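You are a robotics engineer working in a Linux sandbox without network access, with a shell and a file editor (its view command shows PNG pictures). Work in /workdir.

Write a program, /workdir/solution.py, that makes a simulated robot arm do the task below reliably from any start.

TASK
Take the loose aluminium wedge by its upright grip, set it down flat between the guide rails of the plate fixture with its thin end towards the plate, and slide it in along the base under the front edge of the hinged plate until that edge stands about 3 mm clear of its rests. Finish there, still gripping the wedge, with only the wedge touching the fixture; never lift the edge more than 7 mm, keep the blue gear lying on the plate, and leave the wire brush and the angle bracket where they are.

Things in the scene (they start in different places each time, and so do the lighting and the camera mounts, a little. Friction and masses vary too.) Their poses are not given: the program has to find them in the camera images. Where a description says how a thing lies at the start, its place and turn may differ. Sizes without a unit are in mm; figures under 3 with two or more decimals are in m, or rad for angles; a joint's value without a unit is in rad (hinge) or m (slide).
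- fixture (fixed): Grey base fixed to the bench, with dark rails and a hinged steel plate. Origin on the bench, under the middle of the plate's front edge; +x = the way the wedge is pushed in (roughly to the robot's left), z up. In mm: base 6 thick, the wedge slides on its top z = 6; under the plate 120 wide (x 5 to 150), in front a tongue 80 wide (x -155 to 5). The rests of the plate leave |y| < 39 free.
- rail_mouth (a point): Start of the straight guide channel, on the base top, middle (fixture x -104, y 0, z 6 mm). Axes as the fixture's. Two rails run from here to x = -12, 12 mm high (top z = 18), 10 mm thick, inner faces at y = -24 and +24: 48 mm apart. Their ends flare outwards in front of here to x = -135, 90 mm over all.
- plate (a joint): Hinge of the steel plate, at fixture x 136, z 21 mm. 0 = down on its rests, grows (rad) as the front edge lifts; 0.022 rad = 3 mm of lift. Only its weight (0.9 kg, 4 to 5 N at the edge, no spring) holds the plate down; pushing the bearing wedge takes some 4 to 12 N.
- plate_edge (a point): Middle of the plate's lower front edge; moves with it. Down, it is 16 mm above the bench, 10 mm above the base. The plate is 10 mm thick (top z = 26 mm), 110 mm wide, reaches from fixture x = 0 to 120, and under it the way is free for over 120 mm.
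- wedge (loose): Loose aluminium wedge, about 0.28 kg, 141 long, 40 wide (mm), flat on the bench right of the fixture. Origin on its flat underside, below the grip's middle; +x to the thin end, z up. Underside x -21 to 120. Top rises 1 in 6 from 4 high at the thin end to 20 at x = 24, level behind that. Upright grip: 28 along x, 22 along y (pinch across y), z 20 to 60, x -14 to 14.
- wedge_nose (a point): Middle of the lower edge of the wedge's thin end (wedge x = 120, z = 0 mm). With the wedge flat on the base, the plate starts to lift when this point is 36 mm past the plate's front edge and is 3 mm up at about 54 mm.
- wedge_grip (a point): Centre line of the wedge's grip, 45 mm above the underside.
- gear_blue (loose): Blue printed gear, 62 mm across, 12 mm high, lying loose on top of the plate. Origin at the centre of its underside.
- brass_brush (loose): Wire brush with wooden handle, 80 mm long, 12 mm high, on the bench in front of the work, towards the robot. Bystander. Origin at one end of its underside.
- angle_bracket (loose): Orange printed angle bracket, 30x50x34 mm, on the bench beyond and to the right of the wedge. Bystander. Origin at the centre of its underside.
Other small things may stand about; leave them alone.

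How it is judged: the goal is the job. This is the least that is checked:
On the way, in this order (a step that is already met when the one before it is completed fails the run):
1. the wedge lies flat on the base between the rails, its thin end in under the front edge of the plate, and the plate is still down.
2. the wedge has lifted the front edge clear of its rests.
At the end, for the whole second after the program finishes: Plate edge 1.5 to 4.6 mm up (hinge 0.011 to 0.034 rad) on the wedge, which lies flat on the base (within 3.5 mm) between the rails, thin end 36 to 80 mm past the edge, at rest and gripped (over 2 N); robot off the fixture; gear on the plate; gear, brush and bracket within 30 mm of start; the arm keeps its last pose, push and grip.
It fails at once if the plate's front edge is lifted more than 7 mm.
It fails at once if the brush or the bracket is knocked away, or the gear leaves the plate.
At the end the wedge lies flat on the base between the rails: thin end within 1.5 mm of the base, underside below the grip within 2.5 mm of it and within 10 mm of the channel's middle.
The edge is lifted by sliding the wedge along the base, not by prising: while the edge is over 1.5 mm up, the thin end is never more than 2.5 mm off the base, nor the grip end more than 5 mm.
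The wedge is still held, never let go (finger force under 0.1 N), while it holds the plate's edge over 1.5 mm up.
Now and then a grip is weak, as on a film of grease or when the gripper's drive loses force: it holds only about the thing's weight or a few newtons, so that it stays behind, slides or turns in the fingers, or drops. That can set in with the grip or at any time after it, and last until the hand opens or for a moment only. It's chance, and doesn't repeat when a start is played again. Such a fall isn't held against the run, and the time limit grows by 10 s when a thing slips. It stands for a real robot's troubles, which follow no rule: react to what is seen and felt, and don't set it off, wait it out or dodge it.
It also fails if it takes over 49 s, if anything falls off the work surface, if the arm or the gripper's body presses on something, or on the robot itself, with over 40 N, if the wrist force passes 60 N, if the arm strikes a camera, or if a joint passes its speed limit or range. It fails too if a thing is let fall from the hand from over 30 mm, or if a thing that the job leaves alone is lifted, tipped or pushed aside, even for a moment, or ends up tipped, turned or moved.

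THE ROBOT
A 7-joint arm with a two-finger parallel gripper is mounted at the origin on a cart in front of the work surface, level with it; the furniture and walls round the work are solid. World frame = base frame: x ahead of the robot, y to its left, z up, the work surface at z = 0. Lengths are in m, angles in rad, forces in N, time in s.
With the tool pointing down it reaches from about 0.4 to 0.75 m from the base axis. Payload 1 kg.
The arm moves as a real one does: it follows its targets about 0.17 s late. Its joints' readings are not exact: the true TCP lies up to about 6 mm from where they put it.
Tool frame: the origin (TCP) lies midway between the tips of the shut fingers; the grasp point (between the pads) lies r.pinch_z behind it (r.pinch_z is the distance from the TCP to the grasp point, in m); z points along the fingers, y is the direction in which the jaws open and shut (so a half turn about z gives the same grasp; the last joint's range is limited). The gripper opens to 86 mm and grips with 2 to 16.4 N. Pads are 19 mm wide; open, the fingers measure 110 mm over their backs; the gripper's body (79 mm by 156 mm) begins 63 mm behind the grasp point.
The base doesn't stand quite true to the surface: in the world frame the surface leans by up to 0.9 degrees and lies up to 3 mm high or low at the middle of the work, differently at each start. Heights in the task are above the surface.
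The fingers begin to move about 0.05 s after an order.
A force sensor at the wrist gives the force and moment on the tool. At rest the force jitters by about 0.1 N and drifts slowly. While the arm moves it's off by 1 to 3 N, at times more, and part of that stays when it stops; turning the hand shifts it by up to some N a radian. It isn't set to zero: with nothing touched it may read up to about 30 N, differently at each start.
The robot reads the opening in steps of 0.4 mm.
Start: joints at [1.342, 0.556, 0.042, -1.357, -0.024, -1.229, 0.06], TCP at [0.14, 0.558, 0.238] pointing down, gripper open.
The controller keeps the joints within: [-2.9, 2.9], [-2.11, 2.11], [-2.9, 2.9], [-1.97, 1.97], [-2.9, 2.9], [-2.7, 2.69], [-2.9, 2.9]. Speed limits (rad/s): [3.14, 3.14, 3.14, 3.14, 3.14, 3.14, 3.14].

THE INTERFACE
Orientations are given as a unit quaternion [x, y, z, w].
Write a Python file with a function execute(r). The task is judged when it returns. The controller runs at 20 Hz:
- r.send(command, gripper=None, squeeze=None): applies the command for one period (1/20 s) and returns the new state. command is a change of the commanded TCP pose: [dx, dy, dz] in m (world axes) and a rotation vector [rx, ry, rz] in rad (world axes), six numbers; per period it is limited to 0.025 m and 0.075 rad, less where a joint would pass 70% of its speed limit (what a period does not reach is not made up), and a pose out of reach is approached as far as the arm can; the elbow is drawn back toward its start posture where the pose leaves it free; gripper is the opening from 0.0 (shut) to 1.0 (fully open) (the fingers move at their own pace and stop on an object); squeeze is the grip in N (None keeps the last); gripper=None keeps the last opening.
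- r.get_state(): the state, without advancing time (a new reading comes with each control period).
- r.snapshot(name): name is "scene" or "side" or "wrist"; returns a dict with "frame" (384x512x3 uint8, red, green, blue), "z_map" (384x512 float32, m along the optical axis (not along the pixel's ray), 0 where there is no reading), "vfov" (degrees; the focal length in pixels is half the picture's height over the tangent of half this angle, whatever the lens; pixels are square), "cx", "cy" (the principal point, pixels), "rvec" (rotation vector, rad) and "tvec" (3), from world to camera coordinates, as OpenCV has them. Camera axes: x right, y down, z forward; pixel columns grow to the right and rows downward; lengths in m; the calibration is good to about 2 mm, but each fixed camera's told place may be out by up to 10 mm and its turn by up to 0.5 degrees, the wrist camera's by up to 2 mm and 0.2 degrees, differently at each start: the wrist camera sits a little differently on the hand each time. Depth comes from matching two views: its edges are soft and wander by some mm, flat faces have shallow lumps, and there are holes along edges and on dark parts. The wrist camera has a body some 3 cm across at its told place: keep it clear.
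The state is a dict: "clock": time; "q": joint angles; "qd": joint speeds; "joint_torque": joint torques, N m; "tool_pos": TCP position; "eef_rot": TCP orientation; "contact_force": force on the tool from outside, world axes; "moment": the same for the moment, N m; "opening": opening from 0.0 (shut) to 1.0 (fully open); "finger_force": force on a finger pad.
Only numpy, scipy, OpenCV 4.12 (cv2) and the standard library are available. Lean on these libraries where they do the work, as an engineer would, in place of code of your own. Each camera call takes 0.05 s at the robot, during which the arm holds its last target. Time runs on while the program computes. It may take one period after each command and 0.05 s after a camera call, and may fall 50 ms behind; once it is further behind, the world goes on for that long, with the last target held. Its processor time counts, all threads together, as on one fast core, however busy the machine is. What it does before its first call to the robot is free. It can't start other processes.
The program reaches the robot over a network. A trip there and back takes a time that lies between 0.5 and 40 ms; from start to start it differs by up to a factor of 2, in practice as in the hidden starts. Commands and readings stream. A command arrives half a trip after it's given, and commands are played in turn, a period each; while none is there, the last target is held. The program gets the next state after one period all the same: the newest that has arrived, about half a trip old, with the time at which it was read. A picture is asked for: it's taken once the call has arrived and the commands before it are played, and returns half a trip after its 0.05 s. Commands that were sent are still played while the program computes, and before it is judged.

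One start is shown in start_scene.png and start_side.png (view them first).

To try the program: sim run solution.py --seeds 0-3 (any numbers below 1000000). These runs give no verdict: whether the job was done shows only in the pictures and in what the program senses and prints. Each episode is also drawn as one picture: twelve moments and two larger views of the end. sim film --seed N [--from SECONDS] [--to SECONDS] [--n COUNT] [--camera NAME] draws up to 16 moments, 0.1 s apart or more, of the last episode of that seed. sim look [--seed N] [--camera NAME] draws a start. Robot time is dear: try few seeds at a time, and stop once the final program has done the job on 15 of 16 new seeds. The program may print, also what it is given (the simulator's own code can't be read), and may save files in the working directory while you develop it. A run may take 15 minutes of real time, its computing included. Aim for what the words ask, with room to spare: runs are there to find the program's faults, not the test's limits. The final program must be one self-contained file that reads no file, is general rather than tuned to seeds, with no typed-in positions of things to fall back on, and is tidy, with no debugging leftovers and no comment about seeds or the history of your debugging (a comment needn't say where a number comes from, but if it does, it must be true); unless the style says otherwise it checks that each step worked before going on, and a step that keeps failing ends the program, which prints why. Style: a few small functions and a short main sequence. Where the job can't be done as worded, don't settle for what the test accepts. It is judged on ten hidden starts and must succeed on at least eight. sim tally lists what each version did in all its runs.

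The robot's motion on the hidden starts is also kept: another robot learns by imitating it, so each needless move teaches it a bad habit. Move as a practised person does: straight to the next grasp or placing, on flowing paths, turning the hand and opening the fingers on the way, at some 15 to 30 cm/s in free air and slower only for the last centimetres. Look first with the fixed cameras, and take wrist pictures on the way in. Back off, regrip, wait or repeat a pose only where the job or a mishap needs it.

View /workdir/start_scene.png

View /workdir/start_side.png

```bash
cd /workdir; ls -la; sim --help; sim run --help; sim look --help; sim film --help; python3 -c "import numpy,scipy,cv2;print(numpy.__version__,scipy.__version__,cv2.__version__)"; nproc
```

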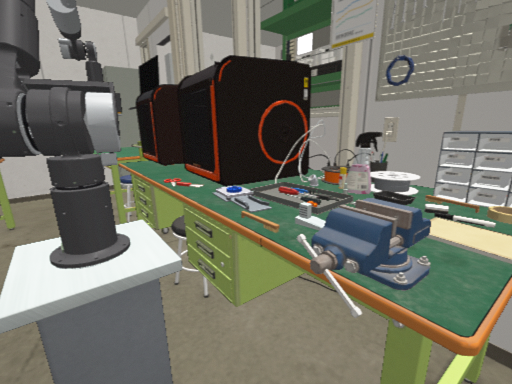

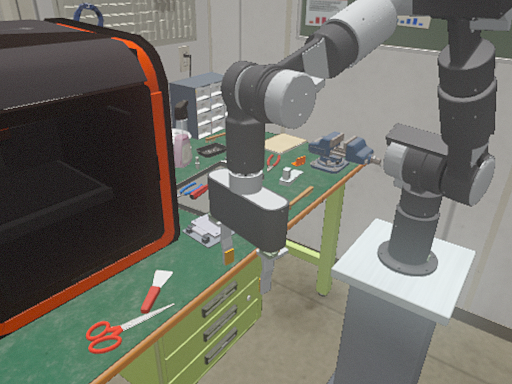

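```text
total 648
drwxr-xr-x  3 agent agent   4096 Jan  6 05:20 .
drwxr-xr-x 23 root  root    4096 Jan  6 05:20 ..
drwxr-xr-x  2 agent agent   4096 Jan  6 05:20 pics
-rw-r--r--  1 agent agent 305067 Jan  1  1970 start_scene.png
-rw-r--r--  1 agent agent 341154 Jan  1  1970 start_side.png
usage: sim [-h] {run,look,film,tally} ...

positional arguments:
  {run,look,film,tally}

options:
  -h, --help            show this help message and exit
usage: sim run [-h] [--seeds SEEDS] [--film] program

positional arguments:
  program

options:
  -h, --help     show this help message and exit
  --seeds SEEDS
  --film
usage: sim look [-h] [--seed SEED] [--camera CAMERA]

options:
  -h, --help       show this help message and exit
  --seed SEED
  --camera CAMERA
usage: sim film [-h] [--seed SEED] [--from START] [--to STOP] [--n N]
                [--camera CAMERA]

options:
  -h, --help       show this help message and exit
  --seed SEED
  --from START
  --to STOP
  --n N
  --camera CAMERA
2.3.5 1.16.1 4.12.0
4
```

```bash
cd /workdir; mkdir -p d; cat > cap.py <<'E'
import numpy as np, pickle, time
def execute(r):
    print([a for a in dir(r) if not a.startswith('_')], r.pinch_z)
    s=r.get_state(); print(s)
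    out={'s':s}
    for n in ('scene','side','wrist'):
        out[n]=r.snapshot(n)
        print(n,{k:v for k,v in out[n].items() if k not in('frame','z_map')})
    pickle.dump(out,open('d/cap_%d.pkl'%(time.time()*1000),'wb'))
E
sim run cap.py --seeds 0-3; ls d pics; sim tally
```

```text
seed 0: ran (1.45 s)
  peaks (forces smoothed over 0.04 s; joint_speed as a share of its limit): {'wrist_N': 0.92, 'joint_speed': 0.01}
  printed:
    ['Unreachable', 'get_state', 'pinch_z', 'send', 'snapshot'] 0.0115
    {'clock': 0.0, 'q': array([ 1.34157848,  0.56665996,  0.04382661, -1.35828201, -0.02137087,
           -1.22930279,  0.06033062]), 'qd': array([-0.00437727,  0.00971555, -0.00026076, -0.00518116,  0.00233265,
            0.00627617, -0.00011876]), 'joint_torque': array([ -0.14489568, -30.14746603,  -1.74726628,  12.34214788,
            -0.63431108,  -0.05746397,   0.06332306]), 'tool_pos': array([0.13824253, 0.55708034, 0.23161076]), 'eef_rot': array([ 0.78824008,  0.61533556, -0.0056914 ,  0.00270729]), 'contact_force': array([  6.24950497,  12.06010296, -20.20376912]), 'moment': array([ 0.32584239, -0.38955174, -0.13318452]), 'finger_force': 0.0, 'opening': 0.9988543371522095}
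    scene {'vfov': 72.79473045911455, 'cx': 254.8630660888071, 'cy': 195.54996771099835, 'rvec': array([ 1.70924675, -0.62385274,  0.44015931]), 'tvec': array([-0.36710568,  0.14240423,  0.59921511])}
    side {'vfov': 50.54603672785425, 'cx': 257.8849723887403, 'cy': 192.17169084535266, 'rvec': array([ 0.70621177, -2.34110636,  1.40898284]), 'tvec': array([0.39329037, 0.16373864, 1.12175817])}
    wrist {'vfov': 70.52250259548488, 'cx': 252.91594472437987, 'cy': 192.80815847708135, 'rvec': array([-2.85672885,  0.35160914,  0.04923083]), 'tvec': array([0.00188884, 0.52148337, 0.53089154])}
seed 1: ran (1.46 s)
  peaks (forces smoothed over 0.04 s; joint_speed as a share of its limit): {'wrist_N': 0.12, 'joint_speed': 0.0}
  printed:
    ['Unreachable', 'get_state', 'pinch_z', 'send', 'snapshot'] 0.0115
    {'clock': 0.0, 'q': array([ 1.34187865,  0.55588253,  0.04367649, -1.35716167, -0.02150567,
           -1.22931646,  0.06029352]), 'qd': array([-0.00801916, -0.00066963, -0.00234402,  0.00307979, -0.00145437,
            0.00116265,  0.00046231]), 'joint_torque': array([-4.46125280e-01, -3.99150501e+01, -1.75657437e+00,  1.26633596e+01,
           -5.97091958e-01,  1.27316228e-02,  6.18930728e-02]), 'tool_pos': array([0.13840098, 0.55804825, 0.23818411]), 'eef_rot': array([ 0.78817913,  0.61544432, -0.00101284, -0.0009604 ]), 'contact_force': array([  1.8093634 , -11.46262945,  -5.20888105]), 'moment': array([-0.13244036,  0.02803078, -0.12014861]), 'finger_force': 0.0, 'opening': 0.9988543371522095}
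    scene {'vfov': 72.79473045911455, 'cx': 254.8630660888071, 'cy': 195.54996771099835, 'rvec': array([ 1.73679039, -0.61610051,  0.46147857]), 'tvec': array([-0.37891276,  0.13651   ,  0.57100709])}
    side {'vfov': 50.54603672785425, 'cx': 257.8849723887403, 'cy': 192.17169084535266, 'rvec': array([ 0.71058903, -2.37670327,  1.41288635]), 'tvec': array([0.38844604, 0.16830682, 1.13984053])}
    wrist {'vfov': 70.52250259548488, 'cx': 252.91594472437987, 'cy': 192.80815847708135, 'rvec': array([-2.86626052,  0.35226983,  0.04830332]), 'tvec': array([0.0021362 , 0.5240774 , 0.53164779])}
seed 2: ran (1.46 s)
  peaks (forces smoothed over 0.04 s; joint_speed as a share of its limit): {'wrist_N': 0.15, 'joint_speed': 0.0}
  printed:
    ['Unreachable', 'get_state', 'pinch_z', 'send', 'snapshot'] 0.0115
    {'clock': 0.0, 'q': array([ 1.34148248,  0.55588529,  0.043563  , -1.35714131, -0.02165081,
           -1.22919945,  0.06030553]), 'qd': array([-3.74186047e-03,  1.90412634e-04, -1.97271488e-03,  2.96429206e-04,
           -2.15359297e-03, -2.06355049e-05,  6.01045143e-04]), 'joint_torque': array([ 1.77350404e-02, -4.03821812e+01, -1.81363939e+00,  1.24996196e+01,
           -6.14762844e-01, -3.49403910e-02, -1.09242595e-02]), 'tool_pos': array([0.13872677, 0.5580089 , 0.23820157]), 'eef_rot': array([ 0.78831971,  0.61526446, -0.00089807, -0.00093061]), 'contact_force': array([ -0.46682524,  -4.39643792, -17.32911564]), 'moment': array([ 0.1230014 ,  0.25093871, -0.06797151]), 'finger_force': 0.0, 'opening': 0.9988543371522095}
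    scene {'vfov': 72.79473045911455, 'cx': 254.8630660888071, 'cy': 195.54996771099835, 'rvec': array([ 1.73073876, -0.60187108,  0.47101661]), 'tvec': array([-0.37007379,  0.12112578,  0.59928691])}
    side {'vfov': 50.54603672785425, 'cx': 257.8849723887403, 'cy': 192.17169084535266, 'rvec': array([ 0.70327889, -2.33746852,  1.38345905]), 'tvec': array([0.43167559, 0.16814041, 1.11352962])}
    wrist {'vfov': 70.52250259548488, 'cx': 252.91594472437987, 'cy': 192.80815847708135, 'rvec': array([-2.866326  ,  0.35263698,  0.04826476]), 'tvec': array([0.00210695, 0.52415131, 0.53160143])}
seed 3: ran (1.46 s)
  peaks (forces smoothed over 0.04 s; joint_speed as a share of its limit): {'wrist_N': 0.2, 'joint_speed': 0.0}
  printed:
    ['Unreachable', 'get_state', 'pinch_z', 'send', 'snapshot'] 0.0115
    {'clock': 0.0, 'q': array([ 1.34113164,  0.55588388,  0.0433781 , -1.35713986, -0.02171004,
           -1.22925889,  0.06031047]), 'qd': array([-3.62278902e-03,  4.95888141e-04, -2.45266622e-03,  6.97073399e-04,
           -1.26703006e-03, -1.73430375e-03, -5.28971087e-05]), 'joint_torque': array([ 4.00586799e-01, -4.02680081e+01, -1.58268778e+00,  1.24519785e+01,
           -5.93847965e-01,  1.19772225e-02,  7.64391665e-02]), 'tool_pos': array([0.13902487, 0.55790329, 0.23821539]), 'eef_rot': array([ 0.78847141,  0.6150702 , -0.00086994, -0.0008532 ]), 'contact_force': array([ 5.6819105 , -0.03446319,  0.50792849]), 'moment': array([ 0.00153478, -0.0772147 , -0.04570244]), 'finger_force': 0.0, 'opening': 0.9988543371522095}
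    scene {'vfov': 72.79473045911455, 'cx': 254.8630660888071, 'cy': 195.54996771099835, 'rvec': array([ 1.73964712, -0.54904472,  0.48838543]), 'tvec': array([-0.3622751 ,  0.11530243,  0.58920027])}
    side {'vfov': 50.54603672785425, 'cx': 257.8849723887403, 'cy': 192.17169084535266, 'rvec': array([ 0.77513395, -2.32081412,  1.41491628]), 'tvec': array([0.40356748, 0.17734402, 1.11998821])}
    wrist {'vfov': 70.52250259548488, 'cx': 252.91594472437987, 'cy': 192.80815847708135, 'rvec': array([-2.86625528,  0.35297775,  0.04819721]), 'tvec': array([0.00206063, 0.52412688, 0.53161782])}
4 run
d:
cap_1799212872957.pkl
cap_1799212872984.pkl
cap_1799212872992.pkl
cap_1799212873127.pkl

pics:
version 1, cap.py: 4 runs, on seeds 0-3; peak wrist force 1 N, highest fall 0 mm, largest shift of a thing to be left alone 0 mm
The program as it stands hasn't run.
```

```bash
cd /workdir; cat > v.py <<'E'
import pickle,glob,cv2,numpy as np
from scipy.spatial.transform import Rotation as Ro
def cloud(s):
    f=192/np.tan(np.radians(s['vfov'])/2); v,u=np.mgrid[:384,:512]; z=s['z_map']
    P=np.dstack([(u-s['cx'])*z/f,(v-s['cy'])*z/f,z]); R=Ro.from_rotvec(s['rvec']).as_matrix()
    return (P-s['tvec'])@R
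if __name__=='__main__':
  rows=[];rows2=[]
  for fn in sorted(glob.glob('d/cap*')):
    o=pickle.load(open(fn,'rb'))
    for n in('scene','side','wrist'):
        R=Ro.from_rotvec(o[n]['rvec']).as_matrix(); print(n,-R.T@o[n]['tvec'],R[2])
    Rt=Ro.from_quat(o['s']['eef_rot']).as_matrix(); print(Rt.T@(-R.T@o['wrist']['tvec']-o['s']['tool_pos']),'\n',Rt.T@R.T)
    a=cv2.resize(o['scene']['frame'][150:260,190:370],None,fx=4,fy=4,interpolation=cv2.INTER_CUBIC)
    b=cv2.resize(o['side']['frame'][145:255,160:340],None,fx=4,fy=4,interpolation=cv2.INTER_CUBIC)
    rows.append(np.hstack([a,b]))
    P=cloud(o['scene']); h=cv2.applyColorMap(np.clip((P[...,2]+.015)/.08*255,0,255).astype('u1'),cv2.COLORMAP_TURBO);h[o['scene']['z_map']==0]=0
    P=cloud(o['side']); h2=cv2.applyColorMap(np.clip((P[...,2]+.015)/.08*255,0,255).astype('u1'),cv2.COLORMAP_TURBO);h2[o['side']['z_map']==0]=0
    rows2.append(np.hstack([cv2.resize(h[150:260,190:370],None,fx=4,fy=4,interpolation=0),cv2.resize(h2[145:255,160:340],None,fx=4,fy=4,interpolation=0)]))
  cv2.imwrite('a.png',np.vstack(rows)[...,::-1]);cv2.imwrite('b.png',np.vstack(rows2));cv2.imwrite('c.png',o['wrist']['frame'][...,::-1])
E
python3 v.py
```

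View /workdir/a.png

View /workdir/b.png

View /workdir/c.png

```text
scene [-0.05207583 -0.66474005  0.25725402] [ 0.60148381  0.76380374 -0.23413899]
side [-0.17750255  0.97456356  0.68795489] [ 0.51482706 -0.71600975 -0.47146912]
wrist [0.15435896 0.62261211 0.38192483] [-0.06322689 -0.24462948 -0.96755298]
[ 0.06642657 -0.00089769 -0.14373942] 
 [[ 2.64827042e-04 -9.67623221e-01 -2.52398952e-01]
 [ 9.99999827e-01  1.23538162e-04  5.75630766e-04]
 [-5.25812793e-04 -2.52399061e-01  9.67623087e-01]]
scene [-0.04445101 -0.65057648  0.25781623] [ 0.58883416  0.77642325 -0.22459132]
side [-0.21007293  0.97810461  0.66923235] [ 0.52228127 -0.71683839 -0.46191449]
wrist [0.15451524 0.62256267 0.38193128] [-0.06321434 -0.24465609 -0.96754708]
[ 0.06643886 -0.00105913 -0.14373517] 
 [[ 5.27784924e-04 -9.67629937e-01 -2.52372794e-01]
 [ 9.99999760e-01  3.97515849e-04  5.67163202e-04]
 [-4.48481908e-04 -2.52373033e-01  9.67629914e-01]]
scene [-0.0453699  -0.66712509  0.25882422] [ 0.59662093  0.77033588 -0.22500244]
side [-0.19940567  0.97412044  0.67168132] [ 0.50401764 -0.72877396 -0.46352425]
wrist [0.15465627 0.62346236 0.37572652] [-0.06509992 -0.25377853 -0.96506915]
[ 0.06660252 -0.000583   -0.14494516] 
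 [[-7.87720864e-07 -9.68220938e-01 -2.50096413e-01]
 [ 9.99999375e-01 -2.80315636e-04  1.08206169e-03]
 [-1.11778072e-03 -2.50096256e-01  9.68220333e-01]]
scene [-0.0242594  -0.64517178  0.26725235] [ 0.60074482  0.76098467 -0.24496528]
side [-0.17333264  0.98483547  0.69174333] [ 0.47684781 -0.73682304 -0.4792786 ]
wrist [0.15419312 0.6226355  0.38191698] [-0.06323643 -0.24473878 -0.96752472]
[ 0.06642944 -0.00073539 -0.14375894] 
 [[ 4.92697115e-05 -9.67631487e-01 -2.52367398e-01]
 [ 9.99999775e-01 -1.21131894e-04  6.59676080e-04]
 [-6.68893087e-04 -2.52367373e-01  9.67631263e-01]]
```

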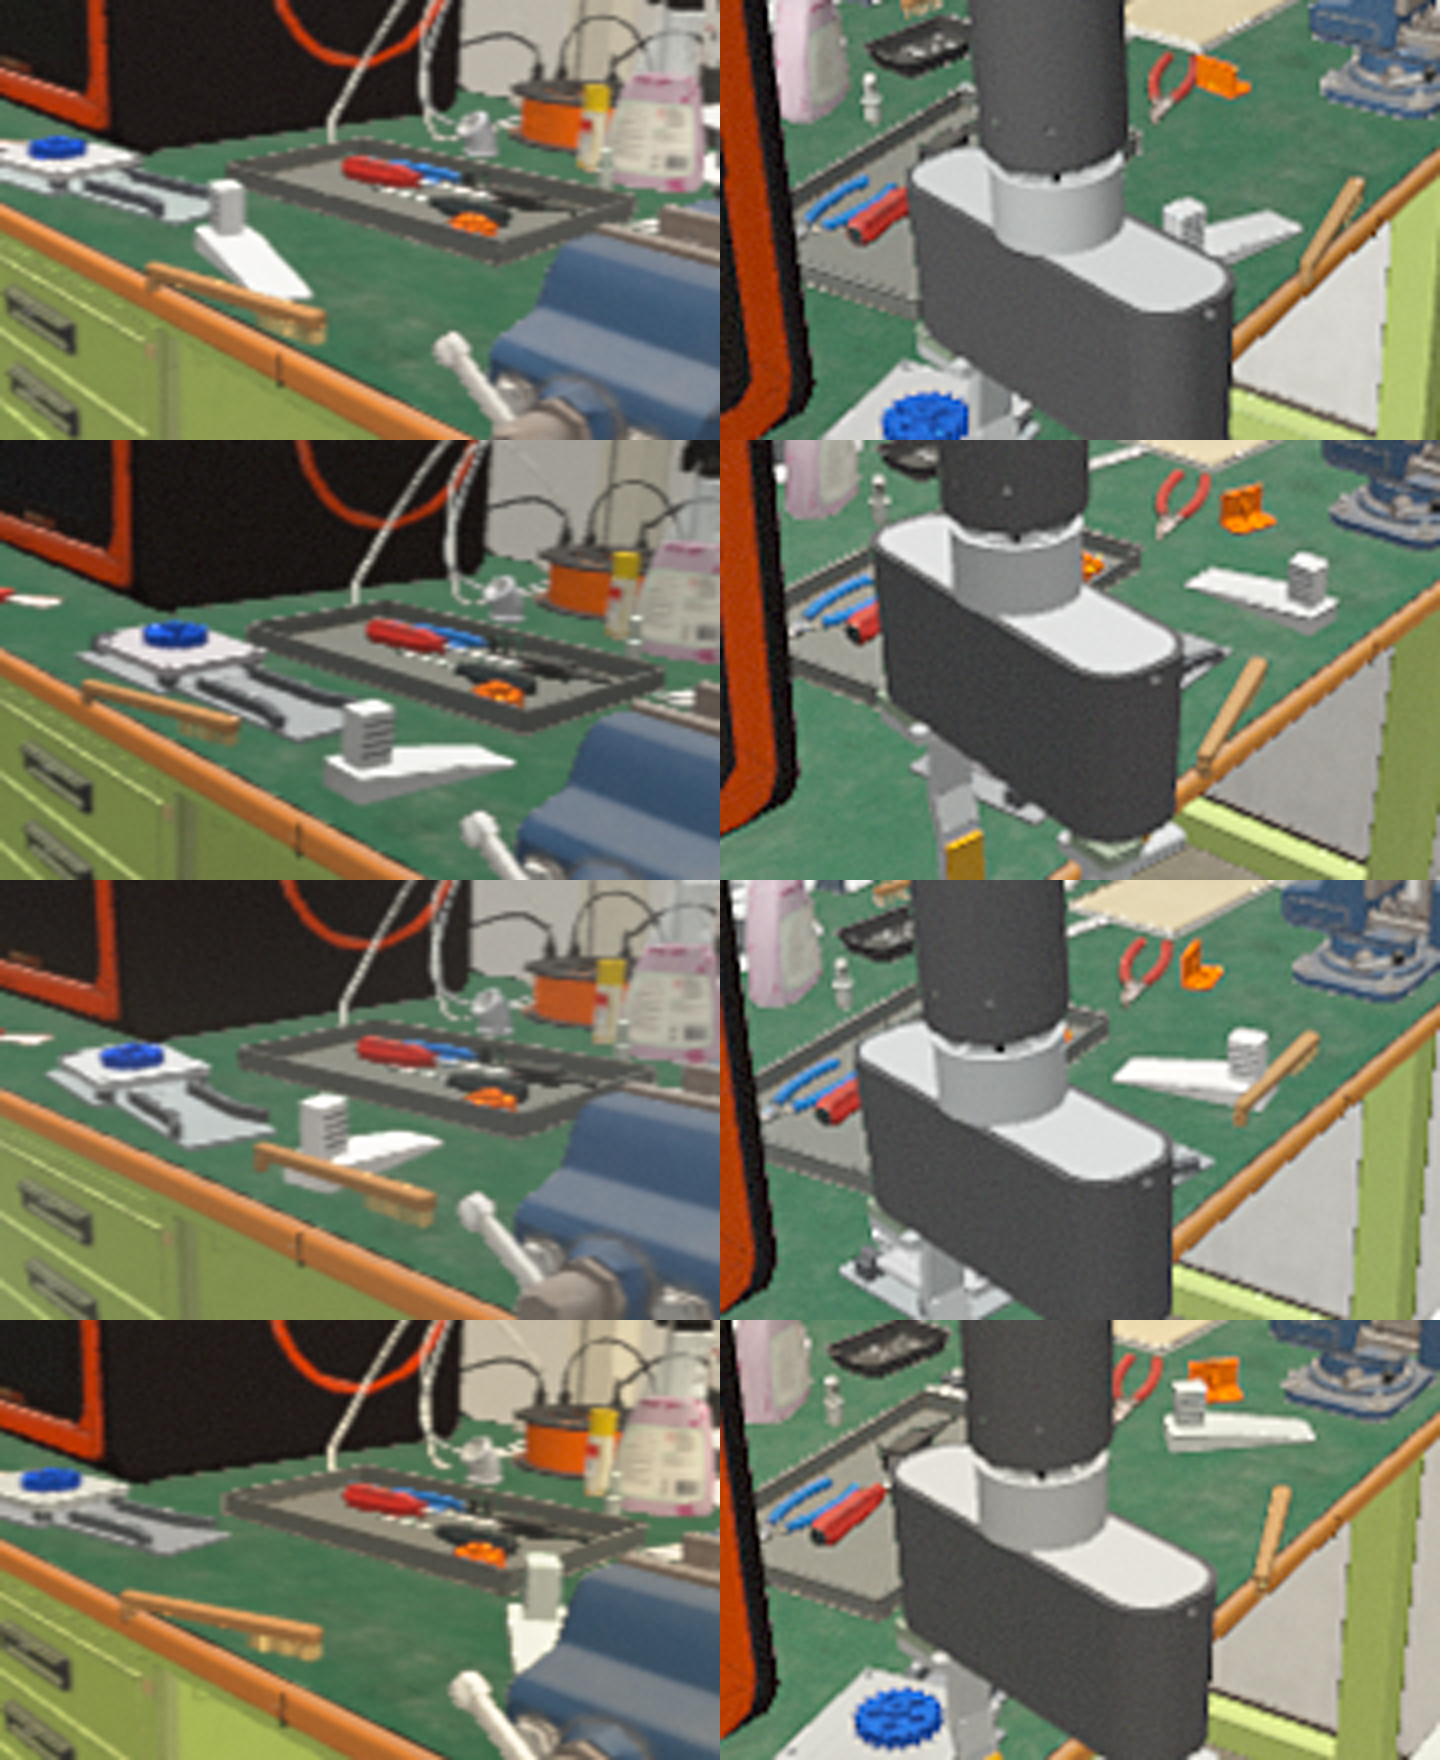

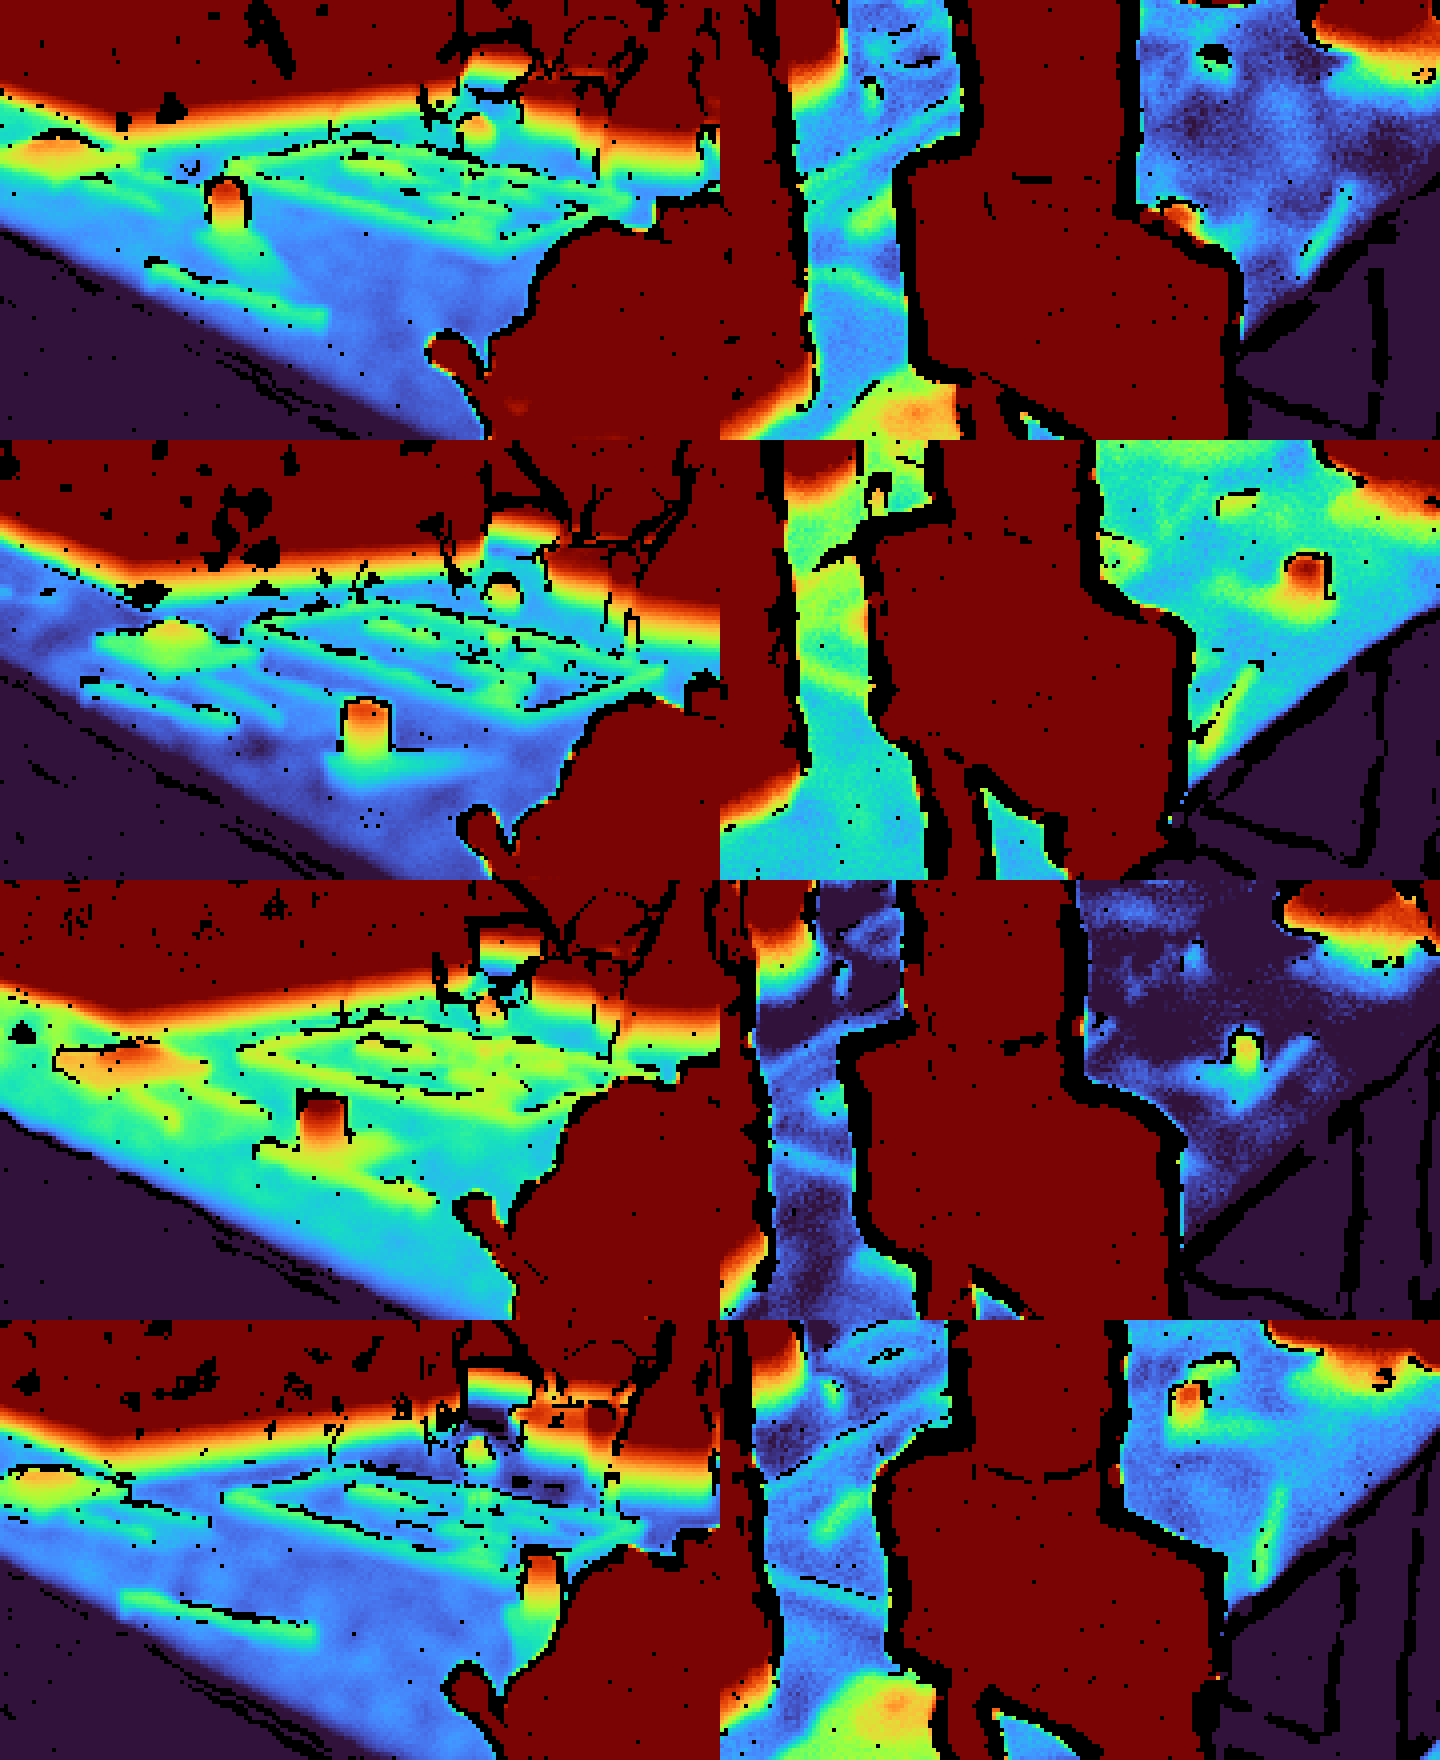

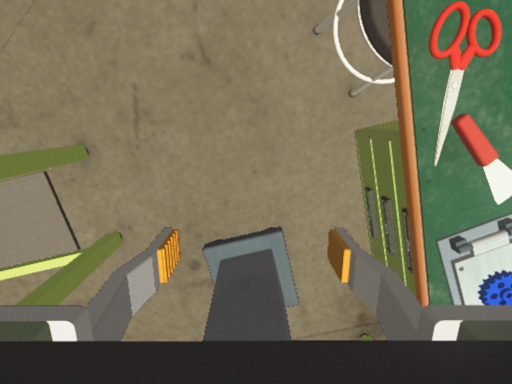

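```bash
cd /workdir; cat > top.py <<'E'
from v import *
rows=[]
for fn in sorted(glob.glob('d/cap*')):
    o=pickle.load(open(fn,'rb')); row=[]
    for n in('scene','side'):
        s=o[n];P=cloud(s); m=(s['z_map']>0)&(P[...,2]>-.03)&(P[...,2]<.2)
        im=np.zeros((450,900,3),'u1')
        for p,c in sorted(zip(P[m].tolist(),s['frame'][m].tolist()),key=lambda a:a[0][2]):
            cv2.circle(im,(int((0.55-p[1])*750),int((0.85-p[0])*750)),2,c,-1)
        for y in np.arange(-.6,.6,.1): cv2.putText(im,'%.1f'%y,(int((0.55-y)*750),440),0,.4,(255,255,0)); cv2.line(im,(int((0.55-y)*750),0),(int((0.55-y)*750),450),(80,80,80))
        for x in np.arange(.3,.9,.1): cv2.putText(im,'%.1f'%x,(0,int((0.85-x)*750)),0,.4,(255,255,0));cv2.line(im,(0,int((0.85-x)*750)),(900,int((0.85-x)*750)),(80,80,80))
        row.append(im)
    rows.append(np.hstack(row))
cv2.imwrite('a.png',np.vstack(rows)[...,::-1])
E
python3 top.py; sim look --seed 5 --camera wrist; ls pics
```

View /workdir/a.png

```text
picture: /workdir/pics/look_1.png
look_1.png
```

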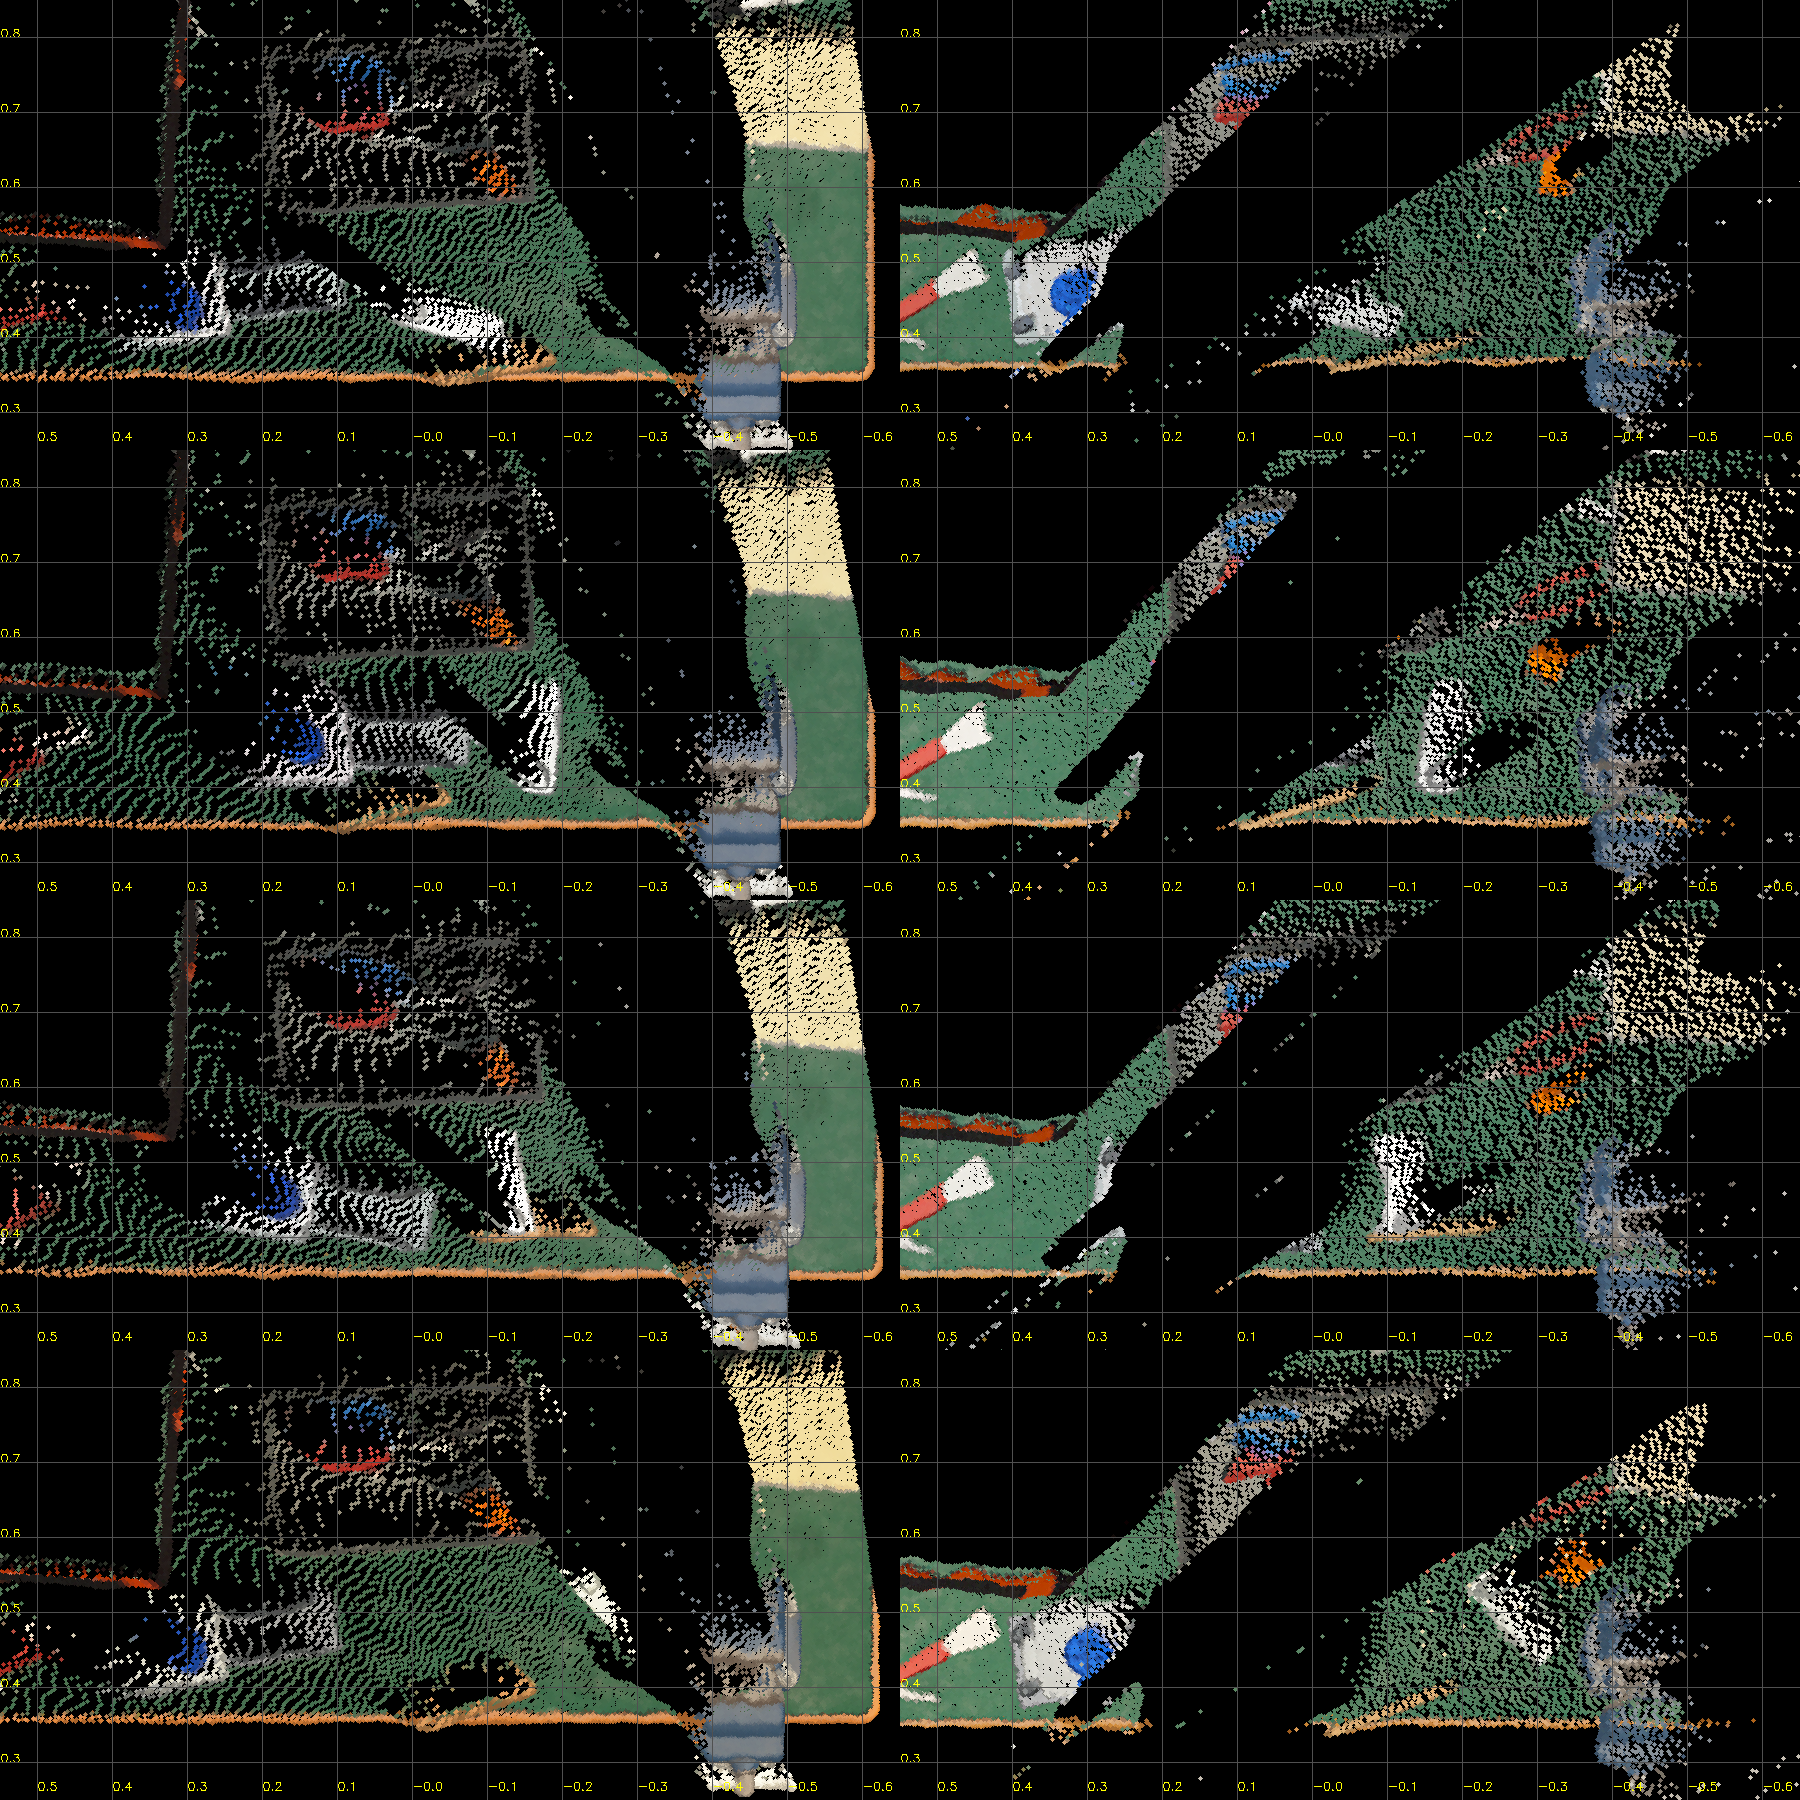

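```bash
cd /workdir; for s in $(seq 10 33); do f=$(sim look --seed $s --camera scene | awk '{print $2}'); cp $f d/look_$s.png; done; python3 -c "
import cv2,numpy as np
ims=[cv2.imread('d/look_%d.png'%s) for s in range(10,34)];print(ims[0].shape)
k=ims[0].shape[1]/512
t=[cv2.resize(i[int(165*k):int(255*k),int(180*k):int(360*k)],(450,225),interpolation=cv2.INTER_CUBIC) for i in ims]
cv2.imwrite('a.png',np.vstack([np.hstack(t[i:i+4]) for i in range(0,24,4)]))"; sim tally
```

View /workdir/a.png

```text
(384, 512, 3)
version 1, cap.py: 4 runs, on seeds 0-3; peak wrist force 1 N, highest fall 0 mm, largest shift of a thing to be left alone 0 mm
The program as it stands hasn't run.
```

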